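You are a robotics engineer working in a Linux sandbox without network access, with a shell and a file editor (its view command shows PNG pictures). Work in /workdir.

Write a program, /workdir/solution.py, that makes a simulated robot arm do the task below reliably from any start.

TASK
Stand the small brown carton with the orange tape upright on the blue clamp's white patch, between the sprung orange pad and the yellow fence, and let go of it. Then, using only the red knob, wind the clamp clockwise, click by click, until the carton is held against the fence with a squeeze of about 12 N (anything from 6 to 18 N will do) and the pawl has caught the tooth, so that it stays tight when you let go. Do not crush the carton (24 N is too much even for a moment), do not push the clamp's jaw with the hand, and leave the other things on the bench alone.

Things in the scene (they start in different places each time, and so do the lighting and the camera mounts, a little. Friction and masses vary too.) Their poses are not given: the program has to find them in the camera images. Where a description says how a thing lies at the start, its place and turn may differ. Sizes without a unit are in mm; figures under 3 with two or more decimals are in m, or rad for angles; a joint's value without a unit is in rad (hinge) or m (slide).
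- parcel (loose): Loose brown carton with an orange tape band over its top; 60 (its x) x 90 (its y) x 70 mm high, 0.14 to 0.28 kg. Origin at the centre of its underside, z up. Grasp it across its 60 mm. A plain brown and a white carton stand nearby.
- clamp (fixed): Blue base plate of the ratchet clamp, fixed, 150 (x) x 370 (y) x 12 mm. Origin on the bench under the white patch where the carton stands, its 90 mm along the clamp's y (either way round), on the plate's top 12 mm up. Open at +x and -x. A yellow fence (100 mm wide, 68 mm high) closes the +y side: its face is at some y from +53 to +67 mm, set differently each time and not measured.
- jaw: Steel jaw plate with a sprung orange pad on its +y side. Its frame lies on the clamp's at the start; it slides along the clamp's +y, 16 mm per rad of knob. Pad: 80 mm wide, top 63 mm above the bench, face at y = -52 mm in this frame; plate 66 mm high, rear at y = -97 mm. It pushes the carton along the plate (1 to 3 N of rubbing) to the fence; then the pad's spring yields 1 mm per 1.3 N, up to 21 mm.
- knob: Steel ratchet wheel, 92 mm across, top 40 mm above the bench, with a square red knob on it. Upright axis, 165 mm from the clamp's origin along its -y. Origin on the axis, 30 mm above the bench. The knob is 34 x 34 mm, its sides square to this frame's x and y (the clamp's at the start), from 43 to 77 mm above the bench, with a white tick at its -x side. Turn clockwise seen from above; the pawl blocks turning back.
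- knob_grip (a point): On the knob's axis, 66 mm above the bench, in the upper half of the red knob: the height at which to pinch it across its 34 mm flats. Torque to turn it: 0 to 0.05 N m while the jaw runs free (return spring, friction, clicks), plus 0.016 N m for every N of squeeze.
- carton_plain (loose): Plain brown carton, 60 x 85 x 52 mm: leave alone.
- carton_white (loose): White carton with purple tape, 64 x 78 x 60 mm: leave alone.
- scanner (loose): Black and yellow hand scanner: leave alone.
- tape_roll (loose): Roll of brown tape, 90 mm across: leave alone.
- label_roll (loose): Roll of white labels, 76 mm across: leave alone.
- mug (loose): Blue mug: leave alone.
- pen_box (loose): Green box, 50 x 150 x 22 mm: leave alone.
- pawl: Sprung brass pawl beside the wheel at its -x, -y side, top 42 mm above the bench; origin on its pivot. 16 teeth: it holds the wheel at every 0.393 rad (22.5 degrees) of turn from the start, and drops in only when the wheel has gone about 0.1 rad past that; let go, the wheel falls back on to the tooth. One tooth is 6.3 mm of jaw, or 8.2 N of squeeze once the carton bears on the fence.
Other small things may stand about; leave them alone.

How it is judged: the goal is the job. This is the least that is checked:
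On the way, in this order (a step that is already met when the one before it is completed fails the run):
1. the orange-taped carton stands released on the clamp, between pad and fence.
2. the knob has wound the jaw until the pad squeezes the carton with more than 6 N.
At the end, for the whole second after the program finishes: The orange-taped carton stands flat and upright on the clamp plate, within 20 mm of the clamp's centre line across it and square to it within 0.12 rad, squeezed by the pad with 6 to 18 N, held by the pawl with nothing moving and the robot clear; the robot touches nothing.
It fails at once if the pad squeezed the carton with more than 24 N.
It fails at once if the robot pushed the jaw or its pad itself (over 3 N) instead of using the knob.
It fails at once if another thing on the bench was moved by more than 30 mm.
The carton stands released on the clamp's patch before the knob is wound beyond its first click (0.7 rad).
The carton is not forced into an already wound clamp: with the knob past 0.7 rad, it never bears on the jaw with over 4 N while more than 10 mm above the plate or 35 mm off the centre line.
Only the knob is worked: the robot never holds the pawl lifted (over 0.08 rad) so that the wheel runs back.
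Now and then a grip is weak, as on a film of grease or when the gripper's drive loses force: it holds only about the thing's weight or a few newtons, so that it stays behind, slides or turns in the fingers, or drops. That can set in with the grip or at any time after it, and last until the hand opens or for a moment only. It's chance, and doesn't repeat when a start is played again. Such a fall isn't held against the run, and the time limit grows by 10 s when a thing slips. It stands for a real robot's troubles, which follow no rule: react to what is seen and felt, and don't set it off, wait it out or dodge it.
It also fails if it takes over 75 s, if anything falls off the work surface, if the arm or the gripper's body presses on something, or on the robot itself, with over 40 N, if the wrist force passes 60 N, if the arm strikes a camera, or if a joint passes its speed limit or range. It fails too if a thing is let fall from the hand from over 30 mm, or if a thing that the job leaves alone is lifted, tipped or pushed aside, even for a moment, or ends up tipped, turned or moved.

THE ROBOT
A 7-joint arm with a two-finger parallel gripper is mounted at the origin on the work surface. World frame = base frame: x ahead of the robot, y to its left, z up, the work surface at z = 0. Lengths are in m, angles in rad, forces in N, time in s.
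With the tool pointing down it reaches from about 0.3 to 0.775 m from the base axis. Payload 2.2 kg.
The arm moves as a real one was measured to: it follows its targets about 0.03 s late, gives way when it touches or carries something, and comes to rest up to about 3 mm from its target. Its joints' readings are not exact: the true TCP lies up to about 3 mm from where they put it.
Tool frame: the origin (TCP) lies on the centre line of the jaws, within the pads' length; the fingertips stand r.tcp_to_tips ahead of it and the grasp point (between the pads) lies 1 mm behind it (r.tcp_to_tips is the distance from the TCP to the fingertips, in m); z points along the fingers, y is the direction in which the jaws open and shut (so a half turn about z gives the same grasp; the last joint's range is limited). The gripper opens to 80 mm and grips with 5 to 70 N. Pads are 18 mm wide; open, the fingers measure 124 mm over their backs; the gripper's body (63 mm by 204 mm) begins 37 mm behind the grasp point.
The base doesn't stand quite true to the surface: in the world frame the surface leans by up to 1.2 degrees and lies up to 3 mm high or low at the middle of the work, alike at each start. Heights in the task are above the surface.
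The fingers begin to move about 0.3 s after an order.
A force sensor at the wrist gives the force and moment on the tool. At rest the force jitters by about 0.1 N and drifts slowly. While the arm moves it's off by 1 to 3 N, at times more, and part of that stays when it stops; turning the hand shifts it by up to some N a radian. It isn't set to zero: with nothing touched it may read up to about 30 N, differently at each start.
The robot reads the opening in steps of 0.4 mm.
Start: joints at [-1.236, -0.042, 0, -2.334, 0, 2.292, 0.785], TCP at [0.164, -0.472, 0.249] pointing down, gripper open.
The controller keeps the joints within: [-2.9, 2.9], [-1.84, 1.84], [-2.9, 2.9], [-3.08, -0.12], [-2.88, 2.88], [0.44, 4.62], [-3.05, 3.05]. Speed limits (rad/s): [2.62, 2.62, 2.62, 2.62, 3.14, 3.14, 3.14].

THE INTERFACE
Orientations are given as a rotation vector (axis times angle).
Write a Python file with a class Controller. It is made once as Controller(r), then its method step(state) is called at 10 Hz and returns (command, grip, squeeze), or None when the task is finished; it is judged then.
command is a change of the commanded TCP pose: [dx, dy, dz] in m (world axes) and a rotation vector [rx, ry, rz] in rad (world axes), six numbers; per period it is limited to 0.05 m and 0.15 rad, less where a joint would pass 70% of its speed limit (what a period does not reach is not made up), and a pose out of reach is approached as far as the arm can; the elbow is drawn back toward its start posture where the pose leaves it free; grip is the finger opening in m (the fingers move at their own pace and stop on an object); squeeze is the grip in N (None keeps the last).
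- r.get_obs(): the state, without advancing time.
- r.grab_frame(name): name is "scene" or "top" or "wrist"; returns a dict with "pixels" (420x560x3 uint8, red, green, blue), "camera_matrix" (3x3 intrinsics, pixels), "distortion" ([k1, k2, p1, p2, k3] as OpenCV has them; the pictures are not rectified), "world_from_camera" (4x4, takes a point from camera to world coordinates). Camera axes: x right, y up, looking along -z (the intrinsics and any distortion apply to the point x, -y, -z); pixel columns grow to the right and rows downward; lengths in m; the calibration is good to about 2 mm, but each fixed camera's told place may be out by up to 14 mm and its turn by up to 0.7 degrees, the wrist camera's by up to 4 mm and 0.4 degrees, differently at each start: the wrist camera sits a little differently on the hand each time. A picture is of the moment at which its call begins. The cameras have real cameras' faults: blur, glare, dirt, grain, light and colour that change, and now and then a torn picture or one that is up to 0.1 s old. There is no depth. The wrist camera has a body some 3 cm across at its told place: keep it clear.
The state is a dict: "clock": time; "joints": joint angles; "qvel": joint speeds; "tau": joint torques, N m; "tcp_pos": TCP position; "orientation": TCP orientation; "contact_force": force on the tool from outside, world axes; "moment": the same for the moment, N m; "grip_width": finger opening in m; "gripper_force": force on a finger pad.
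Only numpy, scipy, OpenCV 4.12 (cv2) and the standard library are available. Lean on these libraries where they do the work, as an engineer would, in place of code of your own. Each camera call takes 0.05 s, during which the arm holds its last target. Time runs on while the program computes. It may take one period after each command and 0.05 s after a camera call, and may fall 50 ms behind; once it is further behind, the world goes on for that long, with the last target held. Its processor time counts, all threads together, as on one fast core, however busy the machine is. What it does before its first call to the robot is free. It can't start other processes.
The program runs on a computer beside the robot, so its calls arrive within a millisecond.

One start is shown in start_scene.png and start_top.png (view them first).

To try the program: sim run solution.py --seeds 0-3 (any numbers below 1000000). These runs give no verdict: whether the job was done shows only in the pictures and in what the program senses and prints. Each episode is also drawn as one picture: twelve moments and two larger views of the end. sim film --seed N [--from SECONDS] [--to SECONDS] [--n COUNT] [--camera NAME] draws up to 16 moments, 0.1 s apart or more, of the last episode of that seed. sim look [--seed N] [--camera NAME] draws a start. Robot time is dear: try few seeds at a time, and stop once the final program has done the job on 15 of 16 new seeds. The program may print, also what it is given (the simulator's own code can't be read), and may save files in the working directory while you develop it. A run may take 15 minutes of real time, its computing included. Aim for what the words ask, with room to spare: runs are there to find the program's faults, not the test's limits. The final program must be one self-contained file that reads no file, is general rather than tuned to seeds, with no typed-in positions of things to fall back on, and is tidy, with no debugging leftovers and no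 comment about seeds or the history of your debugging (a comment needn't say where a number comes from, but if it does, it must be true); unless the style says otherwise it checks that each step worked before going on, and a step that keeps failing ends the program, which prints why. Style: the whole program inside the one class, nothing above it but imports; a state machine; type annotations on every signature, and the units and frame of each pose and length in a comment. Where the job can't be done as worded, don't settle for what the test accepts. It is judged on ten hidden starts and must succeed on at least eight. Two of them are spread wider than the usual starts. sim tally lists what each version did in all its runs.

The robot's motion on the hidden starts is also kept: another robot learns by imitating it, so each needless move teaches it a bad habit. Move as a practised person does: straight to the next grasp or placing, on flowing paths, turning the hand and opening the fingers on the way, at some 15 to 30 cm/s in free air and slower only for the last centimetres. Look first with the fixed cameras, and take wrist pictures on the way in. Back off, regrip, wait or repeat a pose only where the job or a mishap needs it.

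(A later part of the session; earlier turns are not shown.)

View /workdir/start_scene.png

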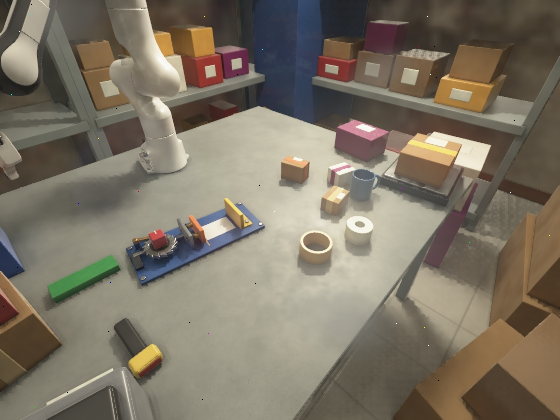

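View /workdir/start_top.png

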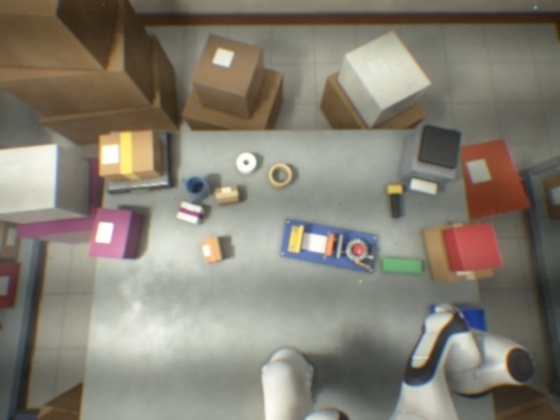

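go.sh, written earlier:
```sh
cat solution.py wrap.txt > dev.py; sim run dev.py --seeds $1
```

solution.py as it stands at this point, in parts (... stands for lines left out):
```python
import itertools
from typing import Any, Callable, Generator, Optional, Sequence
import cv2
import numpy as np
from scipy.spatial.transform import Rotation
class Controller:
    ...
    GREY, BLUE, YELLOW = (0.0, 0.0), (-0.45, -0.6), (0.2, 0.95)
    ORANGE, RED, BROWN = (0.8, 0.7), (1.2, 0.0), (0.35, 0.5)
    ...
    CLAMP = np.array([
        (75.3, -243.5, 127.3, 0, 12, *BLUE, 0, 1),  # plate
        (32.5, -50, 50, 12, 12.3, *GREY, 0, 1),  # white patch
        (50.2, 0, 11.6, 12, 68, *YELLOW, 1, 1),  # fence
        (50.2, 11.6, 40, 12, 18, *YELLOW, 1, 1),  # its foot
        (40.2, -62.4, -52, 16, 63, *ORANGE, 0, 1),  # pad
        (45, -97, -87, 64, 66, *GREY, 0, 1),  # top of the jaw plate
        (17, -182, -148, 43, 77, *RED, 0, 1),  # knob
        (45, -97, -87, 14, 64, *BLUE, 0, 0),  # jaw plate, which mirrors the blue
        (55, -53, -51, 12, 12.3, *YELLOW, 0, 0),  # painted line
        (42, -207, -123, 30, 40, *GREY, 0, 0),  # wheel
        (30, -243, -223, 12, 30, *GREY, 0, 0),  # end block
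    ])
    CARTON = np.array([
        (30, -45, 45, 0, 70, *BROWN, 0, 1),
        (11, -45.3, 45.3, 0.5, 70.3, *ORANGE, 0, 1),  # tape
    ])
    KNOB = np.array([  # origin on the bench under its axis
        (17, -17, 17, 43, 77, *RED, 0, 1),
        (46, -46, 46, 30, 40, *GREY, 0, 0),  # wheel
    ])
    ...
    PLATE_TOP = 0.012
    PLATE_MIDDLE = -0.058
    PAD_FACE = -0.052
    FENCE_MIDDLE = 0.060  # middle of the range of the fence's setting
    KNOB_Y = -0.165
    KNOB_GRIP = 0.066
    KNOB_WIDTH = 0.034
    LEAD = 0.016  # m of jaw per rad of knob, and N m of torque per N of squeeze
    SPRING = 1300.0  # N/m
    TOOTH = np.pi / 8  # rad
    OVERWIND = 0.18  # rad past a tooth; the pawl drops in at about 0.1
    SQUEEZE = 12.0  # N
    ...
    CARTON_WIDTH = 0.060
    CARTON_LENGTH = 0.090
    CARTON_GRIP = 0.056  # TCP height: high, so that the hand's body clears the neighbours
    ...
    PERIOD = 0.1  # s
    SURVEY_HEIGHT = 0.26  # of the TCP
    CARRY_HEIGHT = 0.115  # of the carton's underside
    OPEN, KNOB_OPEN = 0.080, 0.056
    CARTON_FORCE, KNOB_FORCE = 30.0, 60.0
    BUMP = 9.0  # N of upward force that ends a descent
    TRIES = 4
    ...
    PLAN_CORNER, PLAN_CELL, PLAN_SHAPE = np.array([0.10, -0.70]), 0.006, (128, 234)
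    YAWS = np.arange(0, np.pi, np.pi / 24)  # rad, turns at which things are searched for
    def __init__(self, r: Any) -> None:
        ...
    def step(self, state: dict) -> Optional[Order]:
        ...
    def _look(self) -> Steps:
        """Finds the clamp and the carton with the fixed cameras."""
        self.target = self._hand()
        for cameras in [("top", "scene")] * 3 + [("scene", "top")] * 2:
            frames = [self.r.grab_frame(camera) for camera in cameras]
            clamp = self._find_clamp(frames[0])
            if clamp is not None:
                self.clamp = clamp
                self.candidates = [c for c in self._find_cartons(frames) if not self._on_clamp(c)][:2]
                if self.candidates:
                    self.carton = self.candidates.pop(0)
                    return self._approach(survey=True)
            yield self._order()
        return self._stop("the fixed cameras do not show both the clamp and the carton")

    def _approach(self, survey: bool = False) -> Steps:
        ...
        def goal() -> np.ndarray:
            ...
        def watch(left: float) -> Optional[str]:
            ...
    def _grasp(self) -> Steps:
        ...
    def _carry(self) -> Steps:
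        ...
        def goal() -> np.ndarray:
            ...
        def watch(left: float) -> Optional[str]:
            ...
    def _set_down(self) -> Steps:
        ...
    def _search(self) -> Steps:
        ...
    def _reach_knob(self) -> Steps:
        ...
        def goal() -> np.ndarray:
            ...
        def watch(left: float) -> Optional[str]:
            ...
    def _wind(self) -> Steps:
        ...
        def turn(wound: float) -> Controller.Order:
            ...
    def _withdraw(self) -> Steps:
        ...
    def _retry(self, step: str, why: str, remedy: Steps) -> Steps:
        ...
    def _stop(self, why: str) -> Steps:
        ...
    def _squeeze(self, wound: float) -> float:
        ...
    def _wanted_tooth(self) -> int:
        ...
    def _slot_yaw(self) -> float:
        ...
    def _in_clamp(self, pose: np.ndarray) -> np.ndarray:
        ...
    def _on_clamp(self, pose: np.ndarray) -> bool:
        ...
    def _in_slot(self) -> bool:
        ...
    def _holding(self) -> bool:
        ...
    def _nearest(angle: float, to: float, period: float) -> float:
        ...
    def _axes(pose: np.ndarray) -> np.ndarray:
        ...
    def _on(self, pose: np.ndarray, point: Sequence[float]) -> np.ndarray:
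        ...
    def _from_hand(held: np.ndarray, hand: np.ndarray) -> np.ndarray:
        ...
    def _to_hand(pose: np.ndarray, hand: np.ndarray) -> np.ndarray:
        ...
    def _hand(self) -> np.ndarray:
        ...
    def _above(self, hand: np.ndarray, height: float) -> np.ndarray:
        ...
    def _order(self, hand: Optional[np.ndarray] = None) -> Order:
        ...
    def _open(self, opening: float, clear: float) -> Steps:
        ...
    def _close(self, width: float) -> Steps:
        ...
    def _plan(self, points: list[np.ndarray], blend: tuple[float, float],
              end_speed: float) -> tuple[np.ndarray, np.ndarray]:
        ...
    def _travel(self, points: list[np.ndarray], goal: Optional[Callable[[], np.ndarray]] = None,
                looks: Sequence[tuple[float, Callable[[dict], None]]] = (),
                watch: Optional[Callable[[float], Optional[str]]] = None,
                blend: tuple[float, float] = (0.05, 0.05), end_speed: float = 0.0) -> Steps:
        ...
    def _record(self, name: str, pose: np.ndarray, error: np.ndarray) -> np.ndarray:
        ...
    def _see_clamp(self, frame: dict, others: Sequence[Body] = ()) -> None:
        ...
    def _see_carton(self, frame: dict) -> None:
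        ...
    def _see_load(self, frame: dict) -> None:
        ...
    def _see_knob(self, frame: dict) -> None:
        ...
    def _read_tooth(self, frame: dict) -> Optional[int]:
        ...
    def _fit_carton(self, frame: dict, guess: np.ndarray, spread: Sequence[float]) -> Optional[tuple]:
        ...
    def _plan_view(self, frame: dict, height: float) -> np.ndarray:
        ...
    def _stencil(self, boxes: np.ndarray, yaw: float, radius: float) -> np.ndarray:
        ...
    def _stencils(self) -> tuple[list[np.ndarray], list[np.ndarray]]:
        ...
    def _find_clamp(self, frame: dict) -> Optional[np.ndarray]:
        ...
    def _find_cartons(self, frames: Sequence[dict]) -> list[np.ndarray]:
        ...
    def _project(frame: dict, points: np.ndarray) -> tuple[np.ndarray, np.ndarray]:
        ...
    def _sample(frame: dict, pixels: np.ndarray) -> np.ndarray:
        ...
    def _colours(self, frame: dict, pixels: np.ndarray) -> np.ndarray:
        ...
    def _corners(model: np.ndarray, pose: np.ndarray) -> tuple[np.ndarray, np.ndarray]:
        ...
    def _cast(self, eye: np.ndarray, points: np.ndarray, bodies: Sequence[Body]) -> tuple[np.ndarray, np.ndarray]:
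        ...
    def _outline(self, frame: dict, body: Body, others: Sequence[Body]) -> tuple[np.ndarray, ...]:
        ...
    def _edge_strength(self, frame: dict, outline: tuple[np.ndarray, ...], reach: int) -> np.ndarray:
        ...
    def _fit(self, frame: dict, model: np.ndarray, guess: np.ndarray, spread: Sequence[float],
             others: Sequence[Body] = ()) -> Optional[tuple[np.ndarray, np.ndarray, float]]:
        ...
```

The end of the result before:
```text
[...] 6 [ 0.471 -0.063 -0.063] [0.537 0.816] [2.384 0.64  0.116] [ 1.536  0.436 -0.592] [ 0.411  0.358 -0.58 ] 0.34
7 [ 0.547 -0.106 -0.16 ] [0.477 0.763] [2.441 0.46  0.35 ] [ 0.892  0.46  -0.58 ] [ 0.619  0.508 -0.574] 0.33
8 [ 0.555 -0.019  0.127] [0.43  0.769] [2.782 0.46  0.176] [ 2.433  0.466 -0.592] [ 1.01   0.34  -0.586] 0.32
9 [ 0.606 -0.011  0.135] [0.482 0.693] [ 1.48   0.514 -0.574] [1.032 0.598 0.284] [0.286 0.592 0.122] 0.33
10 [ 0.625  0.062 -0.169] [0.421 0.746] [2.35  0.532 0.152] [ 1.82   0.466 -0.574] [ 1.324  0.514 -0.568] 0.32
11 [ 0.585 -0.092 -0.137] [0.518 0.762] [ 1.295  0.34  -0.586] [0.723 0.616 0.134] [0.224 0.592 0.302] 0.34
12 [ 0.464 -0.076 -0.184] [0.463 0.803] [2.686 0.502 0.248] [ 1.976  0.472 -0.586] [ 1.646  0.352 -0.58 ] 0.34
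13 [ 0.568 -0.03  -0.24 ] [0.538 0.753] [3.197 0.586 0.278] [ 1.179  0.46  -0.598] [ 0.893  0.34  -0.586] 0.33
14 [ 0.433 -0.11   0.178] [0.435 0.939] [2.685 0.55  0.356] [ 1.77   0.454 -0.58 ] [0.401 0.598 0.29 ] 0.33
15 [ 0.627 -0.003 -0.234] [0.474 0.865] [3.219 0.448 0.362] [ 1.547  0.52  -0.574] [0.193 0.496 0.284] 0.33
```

```bash
cd /workdir; python3 - <<'E'
import re
s=open('solution.py').read()
s=re.sub(r" *self\.(dbg|d2)=.*\n","",s)
s=s.replace('''        for cameras in [("top", "scene")] * 3 + [("scene", "top")] * 2:
            frames = [self.r.grab_frame(camera) for camera in cameras]''','''        for _ in range(self.TRIES):
            frames = [self.r.grab_frame(camera) for camera in ("top", "scene")]''')
open('solution.py','w').write(s)
E
cat > show.py <<'E'
import sys,pickle,glob,numpy as np,os
from scipy.spatial.transform import Rotation as R
np.set_printoptions(precision=1,suppress=True,linewidth=220)
fn=sys.argv[1] if sys.argv[1]!='-' else max(glob.glob('data/run_*'),key=os.path.getmtime)
sel=sys.argv[2].split(',') if len(sys.argv)>2 else []
L=pickle.load(open(fn,'rb'));prev=None
for l in L:
    if l[0]=='fit':
        r=l[8];print('   FIT %.2f'%l[1],l[2],l[4],'None' if r is None else '%s err %s share %.2f'%(r[0]*1e3,r[1][[0,1,2,5,-1]]*1e3,r[2]),'cpu %.3f'%l[9],'v',np.array(l[11])*100)
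    if l[0]=='st':
        s=l[1];M=R.from_rotvec(s['orientation']).as_matrix();yaw=np.arctan2(M[1,0],M[0,0])
        if l[2]!=prev or l[2] in sel or sel==['all']:
            print('%.2f'%s['clock'],l[2],s['tcp_pos']*1e3,'tgt',l[3][:3]*1e3,'yaw %.3f wound %.3f/%.3f'%(yaw,l[5]-yaw,l[5]-l[3][3]),'F',s['contact_force'],'mz %.3f t7 %.3f w %.1f/%.0f gf %.1f'%(s['moment'][2],s['tau'][6],s['grip_width']*1e3,l[4]*1e3,s['gripper_force']))
        prev=l[2]
E
sh go.sh 0; python3 show.py - all
```

```text
seed 0: ran (19.31 s, 0.06 s of it while the program computed)
  peaks (forces smoothed over 0.04 s; joint_speed as a share of its limit): {'wrist_N': 10.01, 'joint_speed': 0.42}
  printed:
    done: the pawl holds tooth 6, squeeze about 8.1 N
    data/run_217810392.pkl
seed 0 drawn, picture: /workdir/pics/film_18_0.png
1 run
   FIT 0.00 _look CLAMP [ 498.5 -138.8    0.2   -0.     0.  -254.3   64.5] err [0.6 1.  1.  5.7 1.3] share 0.88 cpu 0.160 v [0. 0. 0. 0.]
0.00 _approach [ 164.1 -471.5  248.5] tgt [ 168.4 -467.4  248.7] yaw -1.236 wound 1.236/1.228 F [ 2.4  4.6 -7.7] mz 0.037 t7 0.096 w 80.6/80 gf 0.0
0.26 _approach [ 165.8 -470.7  248.4] tgt [ 177.1 -459.2  249. ] yaw -1.232 wound 1.232/1.211 F [ 1.4  4.3 -7.6] mz 0.029 t7 -0.063 w 80.6/80 gf 0.0
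0.36 _approach [ 173.7 -464.6  248. ] tgt [ 190.2 -446.8  249.6] yaw -1.213 wound 1.213/1.187 F [ 1.3  4.4 -7.4] mz 0.042 t7 0.264 w 80.6/80 gf 0.0
0.46 _approach [ 186.7 -452.6  248.8] tgt [ 207.6 -430.3  250.3] yaw -1.189 wound 1.189/1.154 F [ 2.   4.1 -7.5] mz 0.044 t7 0.198 w 80.6/80 gf 0.0
0.56 _approach [ 203.3 -436.7  250.2] tgt [ 229.4 -409.7  251.2] yaw -1.157 wound 1.157/1.112 F [ 1.   4.9 -8.2] mz 0.031 t7 0.245 w 80.2/80 gf 0.0
0.66 _approach [ 223.9 -417.2  251. ] tgt [ 251.1 -389.1  252.1] yaw -1.116 wound 1.116/1.071 F [ 0.9  4.4 -7.6] mz 0.038 t7 0.253 w 80.2/80 gf 0.0
0.76 _approach [ 247.3 -395.1  251.8] tgt [ 272.9 -368.4  252.9] yaw -1.074 wound 1.074/1.030 F [ 0.5  3.7 -6.7] mz 0.042 t7 0.214 w 80.2/80 gf 0.0
0.86 _approach [ 269.1 -374.   252.8] tgt [ 294.7 -347.8  253.8] yaw -1.033 wound 1.033/0.989 F [ 2.3  3.4 -7.6] mz 0.035 t7 0.211 w 80.2/80 gf 0.0
0.96 _approach [ 290.1 -354.   253.6] tgt [ 316.5 -327.2  254.7] yaw -0.992 wound 0.992/0.948 F [ 0.4  3.7 -7.7] mz 0.032 t7 0.222 w 80.2/80 gf 0.0
1.06 _approach [ 312.  -333.5  254.2] tgt [ 338.2 -306.6  255.6] yaw -0.951 wound 0.951/0.906 F [ 1.1  5.  -7.8] mz 0.045 t7 0.233 w 80.2/80 gf 0.0
1.16 _approach [ 333.7 -312.2  254.6] tgt [ 359.5 -285.4  256.4] yaw -0.910 wound 0.910/0.865 F [ 1.9  4.5 -8. ] mz 0.032 t7 0.223 w 80.2/80 gf 0.0
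1.26 _approach [ 354.2 -290.8  255.8] tgt [ 379.1 -262.8  257. ] yaw -0.868 wound 0.868/0.822 F [ 0.8  4.4 -7.9] mz 0.039 t7 0.222 w 80.2/80 gf 0.0
   FIT 1.36 _approach CLAMP [ 489.7 -136.7   -4.4  -10.7    1.9 -234.8   68.7] err [0.3 0.4 0.8 1.8 1. ] share 0.75 cpu 0.092 v [19.7 22.6  0.6 42.7]
1.36 _approach [ 374.1 -268.6  257.4] tgt [ 391.6 -237.4  254.5] yaw -0.826 wound 0.826/0.778 F [ 1.1  5.7 -8.4] mz 0.033 t7 0.239 w 80.2/80 gf 0.0
1.51 _approach [ 388.3 -247.2  256. ] tgt [ 405.1 -211.2  253.4] yaw -0.789 wound 0.789/0.734 F [ 0.3  2.1 -7.4] mz 0.009 t7 0.007 w 80.2/80 gf 0.0
1.61 _approach [ 400.3 -222.7  252.7] tgt [ 417.4 -184.1  252.6] yaw -0.739 wound 0.739/0.689 F [ 0.2  4.1 -7.4] mz 0.039 t7 0.412 w 80.2/80 gf 0.0
   FIT 1.71 _approach CLAMP [ 489.1 -137.    -5.7  -11.9    4.5 -233.4   68.6] err [0.2 0.3 0.6 1.6 0.5] share 0.71 cpu 0.100 v [12.3 27.1 -0.8 44.7]
1.71 _approach [ 416.7 -189.9  252.1] tgt [ 427.3 -156.1  251. ] yaw -0.692 wound 0.692/0.645 F [ 2.5  5.7 -8. ] mz 0.029 t7 0.169 w 80.2/80 gf 0.0
1.86 _approach [ 424.2 -166.7  252.3] tgt [ 435.  -127.3  249.7] yaw -0.656 wound 0.656/0.600 F [-0.4  0.3 -7.4] mz 0.018 t7 0.021 w 80.2/80 gf 0.0
   FIT 1.96 _approach CLAMP [ 488.6 -137.8   -6.7   -7.3    6.4 -232.6   69. ] err [0.2 0.2 0.5 1.5 0.5] share 0.79 cpu 0.088 v [ 7.8 28.8 -1.3 44.3]
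1.96 _approach [ 432.4 -140.6  250.1] tgt [440.4 -97.9 248.3] yaw -0.605 wound 0.605/0.557 F [ 1.1  1.1 -7.9] mz 0.023 t7 0.422 w 80.2/80 gf 0.0
2.11 _approach [ 440.2 -105.7  248.8] tgt [443.4 -68.1 246.8] yaw -0.565 wound 0.565/0.514 F [-0.   2.8 -7.2] mz 0.030 t7 -0.066 w 80.2/80 gf 0.0
2.21 _approach [443.4 -80.4 247.1] tgt [444.3 -38.1 245.1] yaw -0.519 wound 0.519/0.473 F [-1.1  2.  -7.6] mz 0.039 t7 0.391 w 80.2/80 gf 0.0
2.31 _approach [446.1 -45.3 245.2] tgt [444.7  -8.2 243.4] yaw -0.475 wound 0.475/0.431 F [ 0.7  5.7 -6.9] mz 0.034 t7 0.190 w 80.2/80 gf 0.0
2.41 _approach [445.3 -14.2 244. ] tgt [445.   21.8 241.7] yaw -0.434 wound 0.434/0.390 F [ 0.9  4.6 -7.9] mz 0.023 t7 0.186 w 80.2/80 gf 0.0
2.51 _approach [444.8  13.4 242.7] tgt [445.4  51.7 239.9] yaw -0.394 wound 0.394/0.349 F [-0.7  2.8 -8.6] mz 0.028 t7 0.231 w 80.2/80 gf 0.0
2.61 _approach [444.2  42.8 241.2] tgt [445.7  81.7 238.2] yaw -0.353 wound 0.353/0.308 F [-0.1  3.2 -8. ] mz 0.035 t7 0.231 w 80.2/80 gf 0.0
2.71 _approach [443.9  74.2 239.2] tgt [446.1 111.6 236.5] yaw -0.312 wound 0.312/0.267 F [-0.3  4.6 -8.4] mz 0.015 t7 0.194 w 80.2/80 gf 0.0
2.81 _approach [444.2 104.1 237.5] tgt [446.4 141.6 234.7] yaw -0.271 wound 0.271/0.226 F [ 0.2  3.7 -7.9] mz 0.021 t7 0.214 w 80.2/80 gf 0.0
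2.91 _approach [444.7 133.2 235.7] tgt [446.8 171.5 233. ] yaw -0.230 wound 0.230/0.184 F [ 0.3  2.7 -7.8] mz 0.029 t7 0.223 w 80.2/80 gf 0.0
3.01 _approach [444.9 163.2 234. ] tgt [447.2 201.5 231.3] yaw -0.189 wound 0.189/0.143 F [-1.3  2.2 -7.3] mz 0.021 t7 0.222 w 80.2/80 gf 0.0
3.11 _approach [445.  193.2 232.2] tgt [447.5 231.4 229.6] yaw -0.148 wound 0.148/0.102 F [ 0.5  4.5 -7.7] mz 0.015 t7 0.216 w 80.2/80 gf 0.0
3.21 _approach [445.4 223.  230.5] tgt [447.9 261.4 227.8] yaw -0.107 wound 0.107/0.061 F [-0.8  2.6 -7.7] mz 0.009 t7 0.215 w 80.2/80 gf 0.0
3.31 _approach [446.  252.9 228.5] tgt [448.2 291.3 226.1] yaw -0.065 wound 0.065/0.020 F [ 0.4  2.3 -7.9] mz 0.009 t7 0.221 w 80.2/80 gf 0.0
3.41 _approach [446.1 282.6 226.5] tgt [448.6 321.2 224.4] yaw -0.024 wound 0.024/-0.022 F [-1.4  2.6 -7.3] mz 0.017 t7 0.215 w 80.2/80 gf 0.0
3.51 _approach [446.2 312.7 225. ] tgt [448.9 351.2 222.6] yaw 0.017 wound -0.017/-0.063 F [ 0.1  3.3 -8.5] mz -0.000 t7 0.227 w 80.2/80 gf 0.0
3.61 _approach [446.3 342.7 223.4] tgt [449.3 381.  219.5] yaw 0.058 wound -0.058/-0.104 F [-0.9  3.5 -9. ] mz 0.011 t7 0.206 w 80.2/80 gf 0.0
3.71 _approach [446.6 372.2 221. ] tgt [449.6 410.4 213.7] yaw 0.099 wound -0.099/-0.144 F [-0.8  1.9 -7.4] mz -0.001 t7 0.219 w 80.2/80 gf 0.0
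3.81 _approach [446.8 401.5 216.4] tgt [449.9 438.9 204.3] yaw 0.139 wound -0.139/-0.183 F [-0.3  2.5 -7.7] mz -0.005 t7 0.209 w 80.2/80 gf 0.0
   FIT 3.91 _approach CARTON [ 441.1  488.4  -11.    13.6    5.5 1705.4] err [0.5 0.5 1.4 9.8 9.8] share 0.63 cpu 0.048 v [ 0.3 28.4 -9.5 39.1]
3.91 _approach [447.  430.1 208.2] tgt [450.2 464.7 189.3] yaw 0.179 wound -0.179/-0.219 F [-0.   2.9 -7.6] mz 0.001 t7 0.204 w 80.2/80 gf 0.0
4.06 _approach [448.3 454.2 194.4] tgt [450.5 484.7 167.1] yaw 0.210 wound -0.210/-0.247 F [-0.4 -0.1 -5.8] mz -0.007 t7 -0.041 w 80.2/80 gf 0.0
   FIT 4.16 _approach CARTON [ 438.2  507.    -9.4   17.    -3.9 1709.3] err [ 0.7  0.4  1.7 11.2 11.2] share 0.37 cpu 0.048 v [  0.2  20.  -22.1  27.5]
4.16 _approach [448.7 474.9 178.7] tgt [450.6 494.4 140.3] yaw 0.242 wound -0.242/-0.260 F [-0.3  0.1 -5.5] mz -0.004 t7 0.244 w 80.2/80 gf 0.0
4.31 _approach [447.6 492.3 146.8] tgt [450.6 495.8 118. ] yaw 0.256 wound -0.256/-0.262 F [-1.2  3.  -7.2] mz 0.008 t7 -0.135 w 80.2/80 gf 0.0
   FIT 4.41 _approach CARTON [ 441.   486.   -10.4   -3.3   -0.8 1700.3] err [ 0.4  0.5  0.7 11.3 11.3] share 0.55 cpu 0.040 v [  0.    1.4 -22.3   1.9]
4.41 _approach [449.8 493.2 125.1] tgt [444.9 489.9  97.9] yaw 0.258 wound -0.258/-0.232 F [-1.1  3.4 -6.7] mz -0.003 t7 -0.142 w 80.2/80 gf 0.0
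4.56 _approach [448.2 491.5 102. ] tgt [442.6 487.5  83.2] yaw 0.238 wound -0.238/-0.202 F [ 0.4  4.3 -7. ] mz 0.006 t7 0.034 w 80.2/80 gf 0.0
4.66 _approach [443.4 485.9  88.4] tgt [441.7 486.6  72.1] yaw 0.208 wound -0.208/-0.172 F [-0.9  1.6 -7.3] mz 0.021 t7 0.067 w 80.2/80 gf 0.0
4.76 _approach [440.7 484.1  74.2] tgt [441.3 486.2  63.7] yaw 0.178 wound -0.178/-0.146 F [-1.7  2.1 -8.2] mz 0.010 t7 0.067 w 80.2/80 gf 0.0
4.86 _approach [440.7 484.   64.3] tgt [441.1 486.1  57.1] yaw 0.151 wound -0.151/-0.136 F [-0.8  2.5 -8.4] mz 0.017 t7 0.086 w 80.2/80 gf 0.0
4.96 _approach [440.9 483.9  58.7] tgt [441.1 486.   52.1] yaw 0.139 wound -0.139/-0.132 F [-0.8  3.  -7.6] mz 0.013 t7 0.150 w 80.2/80 gf 0.0
5.06 _approach [440.6 483.9  54.1] tgt [441.1 486.   48.1] yaw 0.132 wound -0.132/-0.131 F [-0.8  2.7 -7.9] mz 0.022 t7 -0.020 w 80.2/80 gf 0.0
5.16 _approach [440.5 483.9  49.4] tgt [441.  486.   45.6] yaw 0.129 wound -0.129/-0.130 F [-1.6  2.6 -8.4] mz 0.001 t7 -0.151 w 80.2/0 gf 0.0
5.26 _grasp [440.6 484.   46.1] tgt [441.  486.   45.6] yaw 0.128 wound -0.128/-0.130 F [-0.8  2.7 -7.8] mz -0.001 t7 -0.129 w 80.2/0 gf 0.0
5.36 _grasp [440.8 484.1  45. ] tgt [441.  486.   45.6] yaw 0.128 wound -0.128/-0.130 F [-0.9  3.  -7.5] mz 0.000 t7 -0.134 w 80.2/0 gf 0.0
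5.46 _grasp [441.2 484.7  45.2] tgt [441.  486.   45.6] yaw 0.128 wound -0.128/-0.130 F [-0.9  2.7 -7.6] mz 0.012 t7 -0.137 w 80.2/0 gf 0.0
5.56 _grasp [441.2 484.7  45. ] tgt [441.  486.   45.6] yaw 0.128 wound -0.128/-0.130 F [-0.7  2.8 -7.6] mz 0.010 t7 -0.142 w 73.9/0 gf 0.0
5.66 _grasp [441.3 484.9  45.1] tgt [441.  486.   45.6] yaw 0.128 wound -0.128/-0.130 F [-0.6  3.5 -7.9] mz 0.004 t7 -0.134 w 64.4/0 gf 0.2
5.76 _grasp [441.2 485.1  45.1] tgt [441.  486.   45.6] yaw 0.128 wound -0.128/-0.130 F [-0.6  3.3 -8. ] mz 0.011 t7 -0.136 w 59.6/0 gf 30.0
5.86 _carry [441.2 485.1  45.1] tgt [441.  486.   51.6] yaw 0.128 wound -0.128/-0.130 F [-0.9  3.4 -7.7] mz -0.001 t7 -0.136 w 59.6/0 gf 30.0
5.96 _carry [441.7 485.2  46.6] tgt [441.  486.   63.6] yaw 0.128 wound -0.128/-0.130 F [ -0.7   3.1 -10.9] mz 0.012 t7 -0.134 w 59.6/0 gf 30.0
6.06 _carry [442.5 485.8  55.4] tgt [441.  486.   81.6] yaw 0.128 wound -0.128/-0.130 F [ -0.3   3.1 -11.1] mz 0.017 t7 -0.143 w 59.6/0 gf 30.0
6.16 _carry [442.8 486.   73.5] tgt [441.  486.  105.6] yaw 0.128 wound -0.128/-0.130 F [ -1.1   3.1 -10.2] mz 0.018 t7 -0.129 w 59.6/0 gf 30.0
6.26 _carry [442.8 486.3  97.6] tgt [441.1 485.4 135.5] yaw 0.128 wound -0.128/-0.131 F [-1.7  2.6 -9.8] mz 0.009 t7 -0.145 w 59.6/0 gf 30.0
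6.36 _carry [443.  486.  125.7] tgt [442.6 466.4 157. ] yaw 0.129 wound -0.129/-0.168 F [ -0.9   3.  -10.7] mz 0.024 t7 -0.140 w 59.6/0 gf 30.0
6.46 _carry [443.1 477.7 153.9] tgt [444.9 437.4 163.8] yaw 0.161 wound -0.161/-0.225 F [-1.4  6.1 -8.5] mz 0.035 t7 -0.069 w 59.6/0 gf 30.0
6.56 _carry [445.3 449.5 168.4] tgt [447.3 407.5 164.8] yaw 0.212 wound -0.212/-0.283 F [-3.   3.  -6.9] mz 0.019 t7 -0.067 w 59.6/0 gf 30.0
6.66 _carry [450.1 412.4 166.2] tgt [449.7 377.6 164.8] yaw 0.268 wound -0.268/-0.342 F [ 1.2  1.3 -9.1] mz 0.010 t7 -0.004 w 59.6/0 gf 30.0
6.76 _carry [452.9 382.1 161.4] tgt [452.1 347.7 164.8] yaw 0.327 wound -0.327/-0.400 F [ -0.6   1.4 -10.3] mz 0.010 t7 -0.017 w 59.6/0 gf 30.0
6.86 _carry [453.4 355.2 162.1] tgt [454.4 317.8 164.8] yaw 0.387 wound -0.387/-0.458 F [-0.9  2.6 -8.9] mz 0.014 t7 -0.060 w 59.6/0 gf 30.0
6.96 _carry [455.4 325.2 164.7] tgt [456.8 287.9 164.8] yaw 0.445 wound -0.445/-0.517 F [-1.6  2.3 -8.5] mz 0.008 t7 -0.055 w 59.6/0 gf 30.0
7.06 _carry [458.3 293.5 164.4] tgt [459.2 258.  164.8] yaw 0.503 wound -0.503/-0.575 F [-1.   1.4 -8.7] mz 0.011 t7 -0.036 w 59.6/0 gf 30.0
7.16 _carry [460.6 263.5 163.1] tgt [461.6 228.1 164.8] yaw 0.561 wound -0.561/-0.634 F [-0.4  3.  -8.2] mz -0.001 t7 -0.027 w 59.6/0 gf 30.0
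7.26 _carry [462.6 234.3 163.2] tgt [464.  198.2 164.8] yaw 0.620 wound -0.620/-0.692 F [-1.3  2.6 -9.9] mz 0.002 t7 -0.035 w 59.6/0 gf 30.0
7.36 _carry [464.7 204.3 163.9] tgt [466.4 168.3 164.8] yaw 0.678 wound -0.678/-0.751 F [-0.4  1.5 -8.8] mz -0.008 t7 -0.035 w 59.6/0 gf 30.0
7.46 _carry [467.  173.9 163.9] tgt [468.7 138.4 164.8] yaw 0.736 wound -0.736/-0.809 F [-1.2  2.4 -9.1] mz -0.001 t7 -0.021 w 59.6/0 gf 30.0
7.56 _carry [469.2 144.  163.6] tgt [471.1 108.5 164.8] yaw 0.795 wound -0.795/-0.867 F [-0.4  1.6 -9.9] mz 0.000 t7 -0.028 w 59.6/0 gf 30.0
7.66 _carry [471.4 114.3 163.6] tgt [473.5  78.6 164.8] yaw 0.853 wound -0.853/-0.926 F [-1.4  0.9 -9.6] mz -0.002 t7 -0.036 w 59.6/0 gf 30.0
7.76 _carry [473.6  84.3 163.8] tgt [475.9  48.7 164.8] yaw 0.912 wound -0.912/-0.984 F [-1.1  1.4 -8.8] mz -0.003 t7 -0.029 w 59.6/0 gf 30.0
7.86 _carry [475.8  54.3 163.8] tgt [478.3  18.8 164.8] yaw 0.970 wound -0.970/-1.043 F [-0.1  0.9 -8.5] mz -0.006 t7 -0.032 w 59.6/0 gf 30.0
7.96 _carry [477.9  24.5 163.8] tgt [480.7 -11.1 164.8] yaw 1.029 wound -1.029/-1.101 F [-0.6  1.  -9.5] mz -0.009 t7 -0.019 w 59.6/0 gf 30.0
8.06 _carry [479.1  -5.4 164.3] tgt [483.  -41.  164.8] yaw 1.087 wound -1.087/-1.160 F [ -0.6   0.9 -10.2] mz -0.008 t7 -0.018 w 59.6/0 gf 30.0
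   FIT 8.16 _carry CARTON [ 483.7  -35.7  109.4    5.6  -10.7 2719.4] err [0.4 0.3 0.5 6.8 6.8] share 0.62 cpu 0.040 v [  2.4 -29.9   0.   58.4]
   FIT 8.16 _carry CLAMP [ 491.  -148.5   -6.7   -8.8    1.9 -249.5   68.9] err [0.9 0.9 3.  8.1 1. ] share 0.95 cpu 0.052 v [  2.4 -29.9   0.   58.4]
8.16 _carry [480.9 -35.2 165.1] tgt [485.8 -71.4 164.7] yaw 1.146 wound -1.146/-1.218 F [-1.5  0.1 -9.2] mz -0.010 t7 -0.034 w 59.6/0 gf 30.0
8.31 _carry [483.7 -62.4 164.2] tgt [ 488.3 -101.3  161. ] yaw 1.207 wound -1.207/-1.276 F [-0.7  2.9 -9.7] mz 0.027 t7 -0.000 w 59.6/0 gf 30.0
   FIT 8.41 _carry CARTON [ 489.2  -89.5  107.4    3.    -4.3 2834.8] err [0.4 0.2 0.4 6.3 6.3] share 0.74 cpu 0.036 v [  2.5 -29.8  -3.6  57.9]
   FIT 8.41 _carry CLAMP [ 491.3 -148.    -4.1   -3.     7.7 -241.7   69.7] err [0.4 0.3 1.3 4.4 0.4] share 0.91 cpu 0.064 v [  2.5 -29.8  -3.6  57.9]
8.41 _carry [486.7 -89.2 162.9] tgt [ 491.  -131.4  148.8] yaw 1.263 wound -1.263/-1.322 F [ 0.1  1.8 -8.4] mz -0.002 t7 -0.134 w 59.6/0 gf 30.0
   FIT 8.56 _carry CARTON [ 490.  -113.2  104.3   -0.5   -6.  2850.4] err [0.4 0.4 0.5 6.6 6.6] share 0.70 cpu 0.032 v [  2.7 -30.2 -12.2  46.3]
   FIT 8.56 _carry CLAMP [ 491.4 -147.7   -4.    -9.3    6.2 -242.3   69.5] err [0.3 0.3 1.1 3.5 0.4] share 0.78 cpu 0.064 v [  2.7 -30.2 -12.2  46.3]
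8.56 _carry [ 487.5 -125.9  154.7] tgt [ 492.  -141.2  129.2] yaw 1.312 wound -1.312/-1.332 F [-0.7  0.6 -7.9] mz 0.019 t7 0.006 w 59.6/0 gf 30.0
8.71 _carry [ 490.2 -141.6  137. ] tgt [ 492.1 -142.2  112.5] yaw 1.328 wound -1.328/-1.330 F [ 0.2 -1.4 -6.8] mz 0.002 t7 -0.096 w 59.6/0 gf 30.0
8.81 _carry [ 490.1 -143.8  117.3] tgt [ 492.2 -142.6   99.5] yaw 1.329 wound -1.329/-1.330 F [ 0.1 -0.8 -9.9] mz 0.002 t7 -0.119 w 59.6/0 gf 30.0
8.91 _carry [ 490.2 -143.3   99.3] tgt [ 492.2 -142.7   89.3] yaw 1.328 wound -1.328/-1.329 F [ -0.4  -0.7 -10.6] mz -0.004 t7 -0.133 w 59.6/0 gf 30.0
9.01 _carry [ 491.  -143.    89.7] tgt [ 492.2 -142.8   81.3] yaw 1.328 wound -1.328/-1.329 F [ 0.  -0.  -9.4] mz -0.011 t7 -0.138 w 59.6/0 gf 30.0
9.11 _carry [ 491.  -143.6   83.6] tgt [ 492.2 -142.8   75.1] yaw 1.328 wound -1.328/-1.329 F [-0.5 -0.5 -9. ] mz 0.003 t7 -0.126 w 59.6/0 gf 30.0
9.21 _carry [ 490.7 -143.9   76.9] tgt [ 492.2 -142.8   70.3] yaw 1.328 wound -1.328/-1.329 F [-0.7 -1.  -9.8] mz 0.004 t7 -0.127 w 59.6/0 gf 30.0
9.31 _carry [ 490.9 -143.6   70.8] tgt [ 492.2 -142.8   66.8] yaw 1.328 wound -1.328/-1.329 F [-0.2 -0.7 -9.9] mz 0.017 t7 -0.091 w 59.6/0 gf 30.0
9.41 _set_down [ 491.1 -143.5   67. ] tgt [ 492.2 -142.8   64.8] yaw 1.328 wound -1.328/-1.329 F [-0.3 -0.1 -9.3] mz -0.009 t7 -0.065 w 59.6/0 gf 30.0
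9.51 _set_down [ 491.4 -143.5   65.4] tgt [ 492.2 -142.8   62.8] yaw 1.328 wound -1.328/-1.329 F [-0.9 -0.  -7. ] mz -0.038 t7 -0.058 w 59.6/0 gf 30.0
9.61 _set_down [ 491.5 -143.5   65.3] tgt [ 492.2 -142.8   62.8] yaw 1.327 wound -1.327/-1.329 F [-1.2  0.5 -3.8] mz -0.052 t7 -0.068 w 59.6/80 gf 30.0
9.71 _set_down [ 491.6 -143.4   65.2] tgt [ 492.2 -142.8   62.8] yaw 1.327 wound -1.327/-1.329 F [-2.4  0.9 -2.4] mz -0.058 t7 -0.024 w 59.6/80 gf 30.0
9.81 _set_down [ 491.7 -143.4   65.2] tgt [ 492.2 -142.8   62.8] yaw 1.328 wound -1.328/-1.329 F [-3.   0.7 -1. ] mz -0.074 t7 0.074 w 59.6/80 gf 30.0
9.91 _set_down [ 491.7 -143.4   65.2] tgt [ 492.2 -142.8   62.8] yaw 1.328 wound -1.328/-1.329 F [-2.7  0.7 -1.5] mz -0.072 t7 0.069 w 59.6/80 gf 30.0
10.01 _set_down [ 491.6 -143.4   64.1] tgt [ 492.2 -142.8   62.8] yaw 1.329 wound -1.329/-1.329 F [-0.3 -0.2 -7.9] mz 0.003 t7 0.142 w 66.0/80 gf 0.0
10.11 _reach_knob [ 491.6 -143.7   63.1] tgt [ 492.2 -142.8   68.8] yaw 1.329 wound 0.000/-0.000 F [-0.4 -0.2 -7.8] mz 0.004 t7 0.138 w 75.4/80 gf 0.0
10.21 _reach_knob [ 492.7 -144.    64.9] tgt [ 492.2 -142.8   80.8] yaw 1.329 wound 0.000/-0.000 F [-0.3 -0.  -8.8] mz -0.002 t7 0.141 w 79.4/80 gf 0.0
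10.31 _reach_knob [ 494.2 -144.2   73.8] tgt [ 492.  -143.5   98.8] yaw 1.329 wound 0.000/-0.000 F [-0.1 -0.8 -9.2] mz 0.001 t7 0.138 w 79.8/80 gf 0.0
10.41 _reach_knob [ 495.1 -144.2   91.7] tgt [ 489.6 -153.3  120. ] yaw 1.329 wound 0.000/-0.000 F [-0.7  0.2 -8.1] mz 0.001 t7 0.132 w 80.2/80 gf 0.0
10.51 _reach_knob [ 493.8 -148.5  114.3] tgt [ 483.  -180.3  129.3] yaw 1.327 wound 0.002/-0.000 F [ 0.7  0.7 -7.4] mz -0.000 t7 -0.255 w 80.2/80 gf 0.0
   FIT 10.61 _reach_knob CARTON [ 493.9 -142.3   10.3   13.3    0.7 2901.7] err [0.6 0.3 0.6 4.2 4.2] share 0.72 cpu 0.032 v [ -6.7 -27.    9.2  -0. ]
10.61 _reach_knob [ 487.5 -168.2  132.2] tgt [ 475.8 -209.4  129.3] yaw 1.326 wound 0.003/-0.000 F [ 1.   1.7 -5.5] mz 0.006 t7 -0.265 w 80.2/80 gf 0.0
10.76 _reach_knob [ 475.4 -203.3  131.5] tgt [ 468.6 -238.6  129.3] yaw 1.326 wound 0.003/-0.000 F [-0.9  0.3 -7. ] mz 0.019 t7 -0.146 w 80.2/80 gf 0.0
10.86 _reach_knob [ 470.4 -228.7  128.1] tgt [ 461.4 -267.7  129.3] yaw 1.326 wound 0.003/-0.000 F [ 0.   0.7 -8.9] mz 0.017 t7 -0.216 w 80.2/80 gf 0.0
10.96 _reach_knob [ 462.5 -262.3  129.4] tgt [ 455.9 -289.9  125.2] yaw 1.324 wound 0.005/-0.000 F [ 1.2 -0.7 -8.1] mz 0.002 t7 -0.120 w 80.2/56 gf 0.0
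   FIT 11.06 _reach_knob KNOB [ 453.7 -304.7   -1.4  -10.5   10.  -228.7] err [ 0.7  0.7  1.  16.9 16.9] share 0.82 cpu 0.020 v [ -5.5 -22.3  -4.1  -0. ]
11.06 _reach_knob [ 454.2 -289.5  129.2] tgt [ 454.1 -300.9  115.6] yaw 1.324 wound 0.005/-0.000 F [-0.3 -1.7 -6.5] mz 0.008 t7 -0.079 w 80.2/56 gf 0.0
11.21 _reach_knob [ 452.7 -299.4  120.4] tgt [ 453.5 -304.5  103.1] yaw 1.328 wound 0.001/-0.000 F [-0.3  1.4 -7.3] mz -0.002 t7 -0.140 w 80.2/56 gf 0.0
   FIT 11.31 _reach_knob KNOB [ 453.4 -305.2   -0.8  -10.6   11.6 -234.7] err [ 0.7  0.6  0.8 14.8 14.8] share 0.79 cpu 0.024 v [ -0.5  -3.6 -12.5  -0. ]
11.31 _reach_knob [ 453.7 -302.1  108.9] tgt [ 453.4 -305.2   92.4] yaw 1.328 wound 0.001/0.000 F [ 0.3 -0.3 -6.7] mz -0.002 t7 -0.158 w 77.8/56 gf 0.0
11.46 _reach_knob [ 451.8 -307.3   94.6] tgt [ 453.4 -305.2   83.9] yaw 1.327 wound 0.002/0.000 F [ 0.  -1.2 -7.7] mz -0.001 t7 -0.119 w 64.4/56 gf 0.0
11.56 _reach_knob [ 452.5 -305.6   88. ] tgt [ 453.4 -305.2   77.2] yaw 1.329 wound 0.000/0.000 F [-0.4 -0.3 -6.7] mz 0.012 t7 -0.022 w 57.3/56 gf 0.0
11.66 _reach_knob [ 452.7 -304.8   79.4] tgt [ 453.4 -305.2   71.9] yaw 1.330 wound -0.000/0.000 F [ 0.1 -0.4 -7.3] mz 0.006 t7 0.017 w 56.1/56 gf 0.0
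11.76 _reach_knob [ 452.6 -305.7   72.7] tgt [ 453.4 -305.2   67.8] yaw 1.328 wound 0.001/0.000 F [-0.2 -0.5 -7.8] mz 0.006 t7 -0.071 w 56.1/56 gf 0.0
11.86 _reach_knob [ 452.7 -306.    69.2] tgt [ 453.4 -305.2   64.6] yaw 1.327 wound 0.002/0.000 F [-0.4 -0.4 -7.2] mz 0.012 t7 -0.103 w 56.1/0 gf 0.0
11.96 _reach_knob [ 452.9 -305.5   66.5] tgt [ 453.4 -305.2   64.6] yaw 1.328 wound 0.001/0.000 F [ 0.4 -0.3 -7.6] mz 0.009 t7 -0.045 w 56.1/0 gf 0.0
12.06 _wind [ 453.  -305.4   64.4] tgt [ 453.4 -305.2   64.6] yaw 1.328 wound 0.002/0.000 F [ 0.1 -0.  -8.2] mz -0.014 t7 0.012 w 56.1/0 gf 0.0
12.16 _wind [ 453.4 -305.8   64.6] tgt [ 453.4 -305.2   64.6] yaw 1.328 wound 0.001/0.000 F [-0.1  0.  -7.6] mz 0.009 t7 0.119 w 56.1/0 gf 0.0
12.26 _wind [ 453.5 -306.1   64.7] tgt [ 453.4 -305.2   64.6] yaw 1.329 wound 0.000/0.000 F [ 0.  -0.1 -7.6] mz 0.005 t7 0.127 w 49.8/0 gf 0.0
12.36 _wind [ 453.5 -306.    64.7] tgt [ 453.4 -305.2   64.6] yaw 1.329 wound 0.000/0.000 F [-0.1 -0.2 -8. ] mz -0.004 t7 0.133 w 40.3/0 gf 0.0
12.46 _wind [ 451.9 -305.6   64.5] tgt [ 453.4 -305.2   64.6] yaw 1.329 wound 0.000/0.000 F [-6.3 -0.  -1.2] mz 0.060 t7 0.151 w 34.0/0 gf 59.6
12.56 _wind [ 451.8 -305.6   64.5] tgt [ 453.4 -305.2   64.6] yaw 1.329 wound -0.000/0.030 F [-3.1  1.2 -5.9] mz 0.031 t7 0.177 w 34.0/0 gf 59.6
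12.66 _wind [ 451.8 -305.6   64.5] tgt [ 453.4 -305.2   64.6] yaw 1.305 wound 0.024/0.090 F [-4.9  2.2 -4. ] mz 0.090 t7 0.132 w 34.0/0 gf 59.6
12.76 _wind [ 451.5 -305.6   64.5] tgt [ 453.2 -305.1   64.7] yaw 1.251 wound 0.078/0.180 F [-5.7  3.4 -3.7] mz 0.090 t7 0.041 w 34.0/0 gf 59.6
12.86 _wind [ 451.  -305.4   64.5] tgt [ 452.9 -304.9   64.7] yaw 1.166 wound 0.163/0.280 F [-6.5  4.  -4.3] mz 0.123 t7 0.051 w 34.0/0 gf 59.7
12.96 _wind [ 450.5 -305.2   64.5] tgt [ 452.6 -304.7   64.8] yaw 1.068 wound 0.261/0.380 F [-7.   3.9 -3.4] mz 0.124 t7 0.039 w 34.0/0 gf 59.7
13.06 _wind [ 449.9 -304.9   64.5] tgt [ 452.1 -304.4   64.9] yaw 0.968 wound 0.361/0.480 F [-7.7  4.6 -4. ] mz 0.130 t7 0.054 w 34.0/0 gf 59.7
13.16 _wind [ 449.4 -304.6   64.5] tgt [ 451.7 -304.1   64.9] yaw 0.868 wound 0.461/0.580 F [-7.6  4.9 -4. ] mz 0.124 t7 0.064 w 34.0/0 gf 59.8
13.26 _wind [ 449.  -304.2   64.4] tgt [ 451.2 -303.7   64.9] yaw 0.768 wound 0.561/0.680 F [-8.   5.6 -4.5] mz 0.146 t7 0.094 w 34.0/0 gf 59.8
13.36 _wind [ 448.5 -303.8   64.4] tgt [ 450.7 -303.2   64.9] yaw 0.668 wound 0.661/0.780 F [-7.5  5.6 -4.9] mz 0.141 t7 0.088 w 34.0/0 gf 59.8
13.46 _wind [ 448.1 -303.3   64.4] tgt [ 450.2 -302.7   65. ] yaw 0.568 wound 0.761/0.880 F [-7.8  6.2 -4.2] mz 0.154 t7 0.080 w 34.0/0 gf 59.8
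13.56 _wind [ 447.8 -302.8   64.4] tgt [ 449.8 -302.2   65. ] yaw 0.468 wound 0.861/0.980 F [-7.4  5.8 -5.7] mz 0.116 t7 0.059 w 34.0/0 gf 59.8
13.66 _wind [ 447.5 -302.3   64.4] tgt [ 449.6 -301.8   64.9] yaw 0.368 wound 0.961/1.080 F [-5.8  5.2 -7.7] mz 0.135 t7 0.087 w 34.0/0 gf 59.8
13.76 _wind [ 447.2 -301.7   64.4] tgt [ 449.5 -301.4   64.7] yaw 0.268 wound 1.061/1.180 F [-5.3  5.4 -8.7] mz 0.126 t7 0.070 w 34.0/0 gf 59.8
13.86 _wind [ 447.1 -301.2   64.4] tgt [ 449.3 -300.9   64.6] yaw 0.168 wound 1.161/1.280 F [-6.1  6.1 -8.2] mz 0.110 t7 0.054 w 34.0/0 gf 59.8
13.96 _wind [ 447.  -300.6   64.4] tgt [ 449.  -300.4   64.6] yaw 0.068 wound 1.261/1.380 F [-6.4  6.4 -7. ] mz 0.123 t7 0.047 w 34.0/0 gf 59.8
14.06 _wind [ 446.9 -300.    64.3] tgt [ 449.  -299.7   64.5] yaw -0.032 wound 1.361/1.480 F [-4.7  7.4 -7.8] mz 0.132 t7 0.070 w 34.0/0 gf 59.8
14.16 _wind [ 446.9 -299.4   64.3] tgt [ 449.  -299.    64.4] yaw -0.132 wound 1.461/1.580 F [-4.5  7.3 -7.9] mz 0.138 t7 0.066 w 34.0/0 gf 59.7
14.26 _wind [ 447.  -298.7   64.3] tgt [ 449.  -298.4   64.3] yaw -0.232 wound 1.561/1.680 F [-4.2  6.5 -8.4] mz 0.131 t7 0.039 w 34.0/0 gf 59.7
14.36 _wind [ 447.1 -298.2   64.3] tgt [ 449.  -297.8   64.2] yaw -0.332 wound 1.661/1.780 F [-4.   6.8 -7.9] mz 0.114 t7 0.047 w 34.0/0 gf 59.6
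14.46 _wind [ 447.3 -297.6   64.2] tgt [ 449.  -297.2   64.1] yaw -0.432 wound 1.761/1.880 F [-3.3  6.9 -8. ] mz 0.150 t7 0.063 w 34.0/0 gf 59.6
14.56 _wind [ 447.6 -297.    64.2] tgt [ 449.  -296.6   64. ] yaw -0.532 wound 1.861/1.979 F [-2.6  6.8 -7.9] mz 0.153 t7 0.071 w 34.0/0 gf 59.6
14.66 _wind [ 447.9 -296.5   64.2] tgt [ 449.  -296.    63.9] yaw -0.631 wound 1.960/2.066 F [-2.6  6.8 -8.3] mz 0.176 t7 0.106 w 34.0/0 gf 59.6
14.76 _wind [ 448.2 -296.1   64.2] tgt [ 449.1 -295.4   63.7] yaw -0.719 wound 2.049/2.142 F [-1.4  6.3 -8.3] mz 0.203 t7 0.166 w 34.0/0 gf 59.5
14.86 _wind [ 448.5 -295.7   64.2] tgt [ 449.1 -295.    63.5] yaw -0.797 wound 2.126/2.209 F [-1.2  5.8 -9. ] mz 0.262 t7 0.230 w 34.0/0 gf 59.5
14.96 _wind [ 448.8 -295.4   64.1] tgt [ 449.2 -294.5   63.4] yaw -0.866 wound 2.195/2.269 F [-0.8  6.  -8. ] mz 0.268 t7 0.243 w 34.0/0 gf 59.5
15.06 _wind [ 449.  -295.2   64.1] tgt [ 449.4 -294.    63.3] yaw -0.926 wound 2.255/2.321 F [-0.3  6.1 -8.2] mz 0.289 t7 0.293 w 34.0/0 gf 59.5
15.16 _wind [ 449.3 -294.9   64.1] tgt [ 449.6 -293.5   63.1] yaw -0.980 wound 2.309/2.367 F [-0.2  5.7 -8.7] mz 0.297 t7 0.314 w 34.0/0 gf 59.5
15.26 _wind [ 449.5 -294.8   64.1] tgt [ 449.9 -293.1   62.9] yaw -1.027 wound 2.356/2.407 F [ 0.1  5.2 -8.4] mz 0.315 t7 0.329 w 34.0/0 gf 59.5
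15.36 _wind [ 449.8 -294.6   64.1] tgt [ 450.2 -292.9   62.8] yaw -1.069 wound 2.398/2.442 F [ 0.2  4.2 -8.2] mz 0.323 t7 0.350 w 34.0/0 gf 59.5
15.46 _wind [ 449.9 -294.5   64. ] tgt [ 450.3 -292.6   62.8] yaw -1.105 wound 2.434/2.474 F [-0.7  5.2 -4.9] mz 0.310 t7 0.355 w 34.0/0 gf 59.5
15.56 _wind [ 450.1 -294.4   64. ] tgt [ 450.3 -292.3   62.8] yaw -1.137 wound 2.466/2.501 F [-1.6  4.5 -4.2] mz 0.333 t7 0.374 w 34.0/0 gf 59.5
15.66 _wind [ 450.3 -294.3   64. ] tgt [ 450.4 -292.    62.8] yaw -1.165 wound 2.494/2.525 F [-0.8  4.8 -4.9] mz 0.360 t7 0.409 w 34.0/0 gf 59.5
15.76 _wind [ 450.5 -294.2   64. ] tgt [ 450.5 -291.7   62.8] yaw -1.190 wound 2.519/2.536 F [-0.8  4.7 -4.5] mz 0.366 t7 0.412 w 34.0/0 gf 59.5
15.86 _wind [ 450.6 -294.1   64. ] tgt [ 450.5 -291.4   62.8] yaw -1.203 wound 2.532/2.536 F [-1.6  4.2 -4.7] mz 0.373 t7 0.453 w 34.0/0 gf 59.5
15.96 _wind [ 450.6 -294.1   64. ] tgt [ 450.5 -291.3   62.8] yaw -1.205 wound 2.534/2.496 F [-1.6  3.9 -4.7] mz 0.339 t7 0.425 w 34.0/0 gf 59.5
16.06 _wind [ 450.5 -294.1   64.1] tgt [ 450.5 -291.3   62.8] yaw -1.175 wound 2.504/2.446 F [-2.   2.7 -4.5] mz 0.316 t7 0.226 w 34.0/0 gf 59.5
16.16 _wind [ 450.3 -294.2   64.1] tgt [ 450.5 -291.2   62.8] yaw -1.127 wound 2.456/2.406 F [-2.5  3.2 -4.6] mz 0.258 t7 0.194 w 34.0/0 gf 59.4
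16.26 _wind [ 450.1 -294.3   64.1] tgt [ 450.5 -291.1   62.8] yaw -1.086 wound 2.415/2.376 F [-2.6  3.1 -4.5] mz 0.263 t7 0.139 w 34.0/0 gf 59.4
16.36 _wind [ 449.9 -294.4   64.1] tgt [ 450.5 -291.1   62.9] yaw -1.054 wound 2.383/2.356 F [-2.9  2.7 -4.1] mz 0.233 t7 0.115 w 34.0/0 gf 59.4
16.46 _wind [ 449.8 -294.4   64.1] tgt [ 450.5 -291.1   62.9] yaw -1.032 wound 2.362/2.341 F [-3.2  2.6 -4. ] mz 0.238 t7 0.084 w 34.0/0 gf 59.4
16.56 _withdraw [ 449.8 -294.4   64.1] tgt [ 450.5 -291.1   62.9] yaw -1.019 wound 2.348/2.341 F [-3.1  2.9 -4.3] mz -0.108 t7 -0.235 w 34.0/56 gf 59.3
16.66 _withdraw [ 449.8 -294.4   64.1] tgt [ 450.5 -291.1   62.9] yaw -1.017 wound 2.346/2.341 F [-2.7  3.3 -4.1] mz -0.232 t7 -0.134 w 34.0/56 gf 59.3
16.76 _withdraw [ 449.8 -294.4   64.2] tgt [ 450.5 -291.1   62.9] yaw -1.017 wound 2.346/2.341 F [-2.9  3.4 -4.1] mz -0.235 t7 -0.146 w 34.0/56 gf 59.3
16.86 _withdraw [ 449.8 -294.4   64.2] tgt [ 450.5 -291.1   62.9] yaw -1.017 wound 2.346/2.341 F [-2.8  3.2 -4.1] mz -0.237 t7 -0.145 w 34.0/56 gf 59.3
16.96 _withdraw [ 450.  -292.4   63.3] tgt [ 450.5 -291.1   62.9] yaw -1.012 wound 2.341/2.341 F [ 1.5  4.5 -8.1] mz 0.045 t7 0.154 w 39.9/56 gf 0.0
17.06 _withdraw [ 451.  -290.5   63.1] tgt [ 450.5 -291.1   68.9] yaw -1.012 wound 2.341/2.341 F [ 2.2  5.2 -7.3] mz 0.041 t7 0.116 w 49.4/56 gf 0.0
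17.16 _withdraw [ 451.1 -291.9   64.7] tgt [ 450.5 -291.1   80.9] yaw -1.013 wound 2.342/2.341 F [ 1.4  5.1 -8.3] mz 0.021 t7 0.134 w 55.3/56 gf 0.0
17.26 _withdraw [ 451.8 -293.3   73.9] tgt [ 450.5 -291.1   94.1] yaw -1.013 wound 2.342/2.341 F [ 1.7  4.3 -8.9] mz 0.037 t7 0.139 w 56.1/56 gf 0.0
17.36 _withdraw [ 452.6 -292.7   90.1] tgt [ 450.5 -291.1  104.3] yaw -1.012 wound 2.341/2.341 F [ 1.6  4.1 -7.8] mz 0.049 t7 0.137 w 56.1/56 gf 0.0
17.46 _withdraw [ 452.2 -291.9  104.2] tgt [ 450.5 -291.1  112.3] yaw -1.012 wound 2.341/2.341 F [ 1.8  5.  -7.2] mz 0.029 t7 0.117 w 56.1/56 gf 0.0
17.56 _withdraw [ 451.3 -292.2  111.4] tgt [ 450.5 -291.1  118.5] yaw -1.013 wound 2.342/2.341 F [ 1.3  5.  -8.2] mz 0.036 t7 0.144 w 56.1/56 gf 0.0
17.66 _withdraw [ 451.3 -292.4  116.1] tgt [ 450.5 -291.1  123.4] yaw -1.013 wound 2.342/2.341 F [ 1.4  5.2 -8. ] mz 0.040 t7 0.142 w 56.1/56 gf 0.0
17.76 _withdraw [ 451.6 -292.2  121.6] tgt [ 450.5 -291.1  127.2] yaw -1.013 wound 2.342/2.341 F [ 1.4  4.8 -7.8] mz 0.028 t7 0.126 w 56.1/56 gf 0.0
17.86 _withdraw [ 451.5 -292.1  126.4] tgt [ 450.5 -291.1  129.3] yaw -1.013 wound 2.342/2.341 F [ 2.   5.2 -7.8] mz 0.033 t7 0.128 w 56.1/56 gf 0.0
   FIT 17.96 _withdraw KNOB [  448.   -297.     -3.3   -12.6     7.5 -2580.4] err [ 0.7  0.8  1.7 15.9 15.9] share 0.62 cpu 0.020 v [0.  0.  2.1 0. ]
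17.96 _withdraw [ 451.3 -292.2  129. ] tgt [ 450.5 -291.1  129.3] yaw -1.013 wound 2.342/2.341 F [ 1.7  4.9 -7.4] mz 0.023 t7 0.140 w 56.1/56 gf 0.0
```

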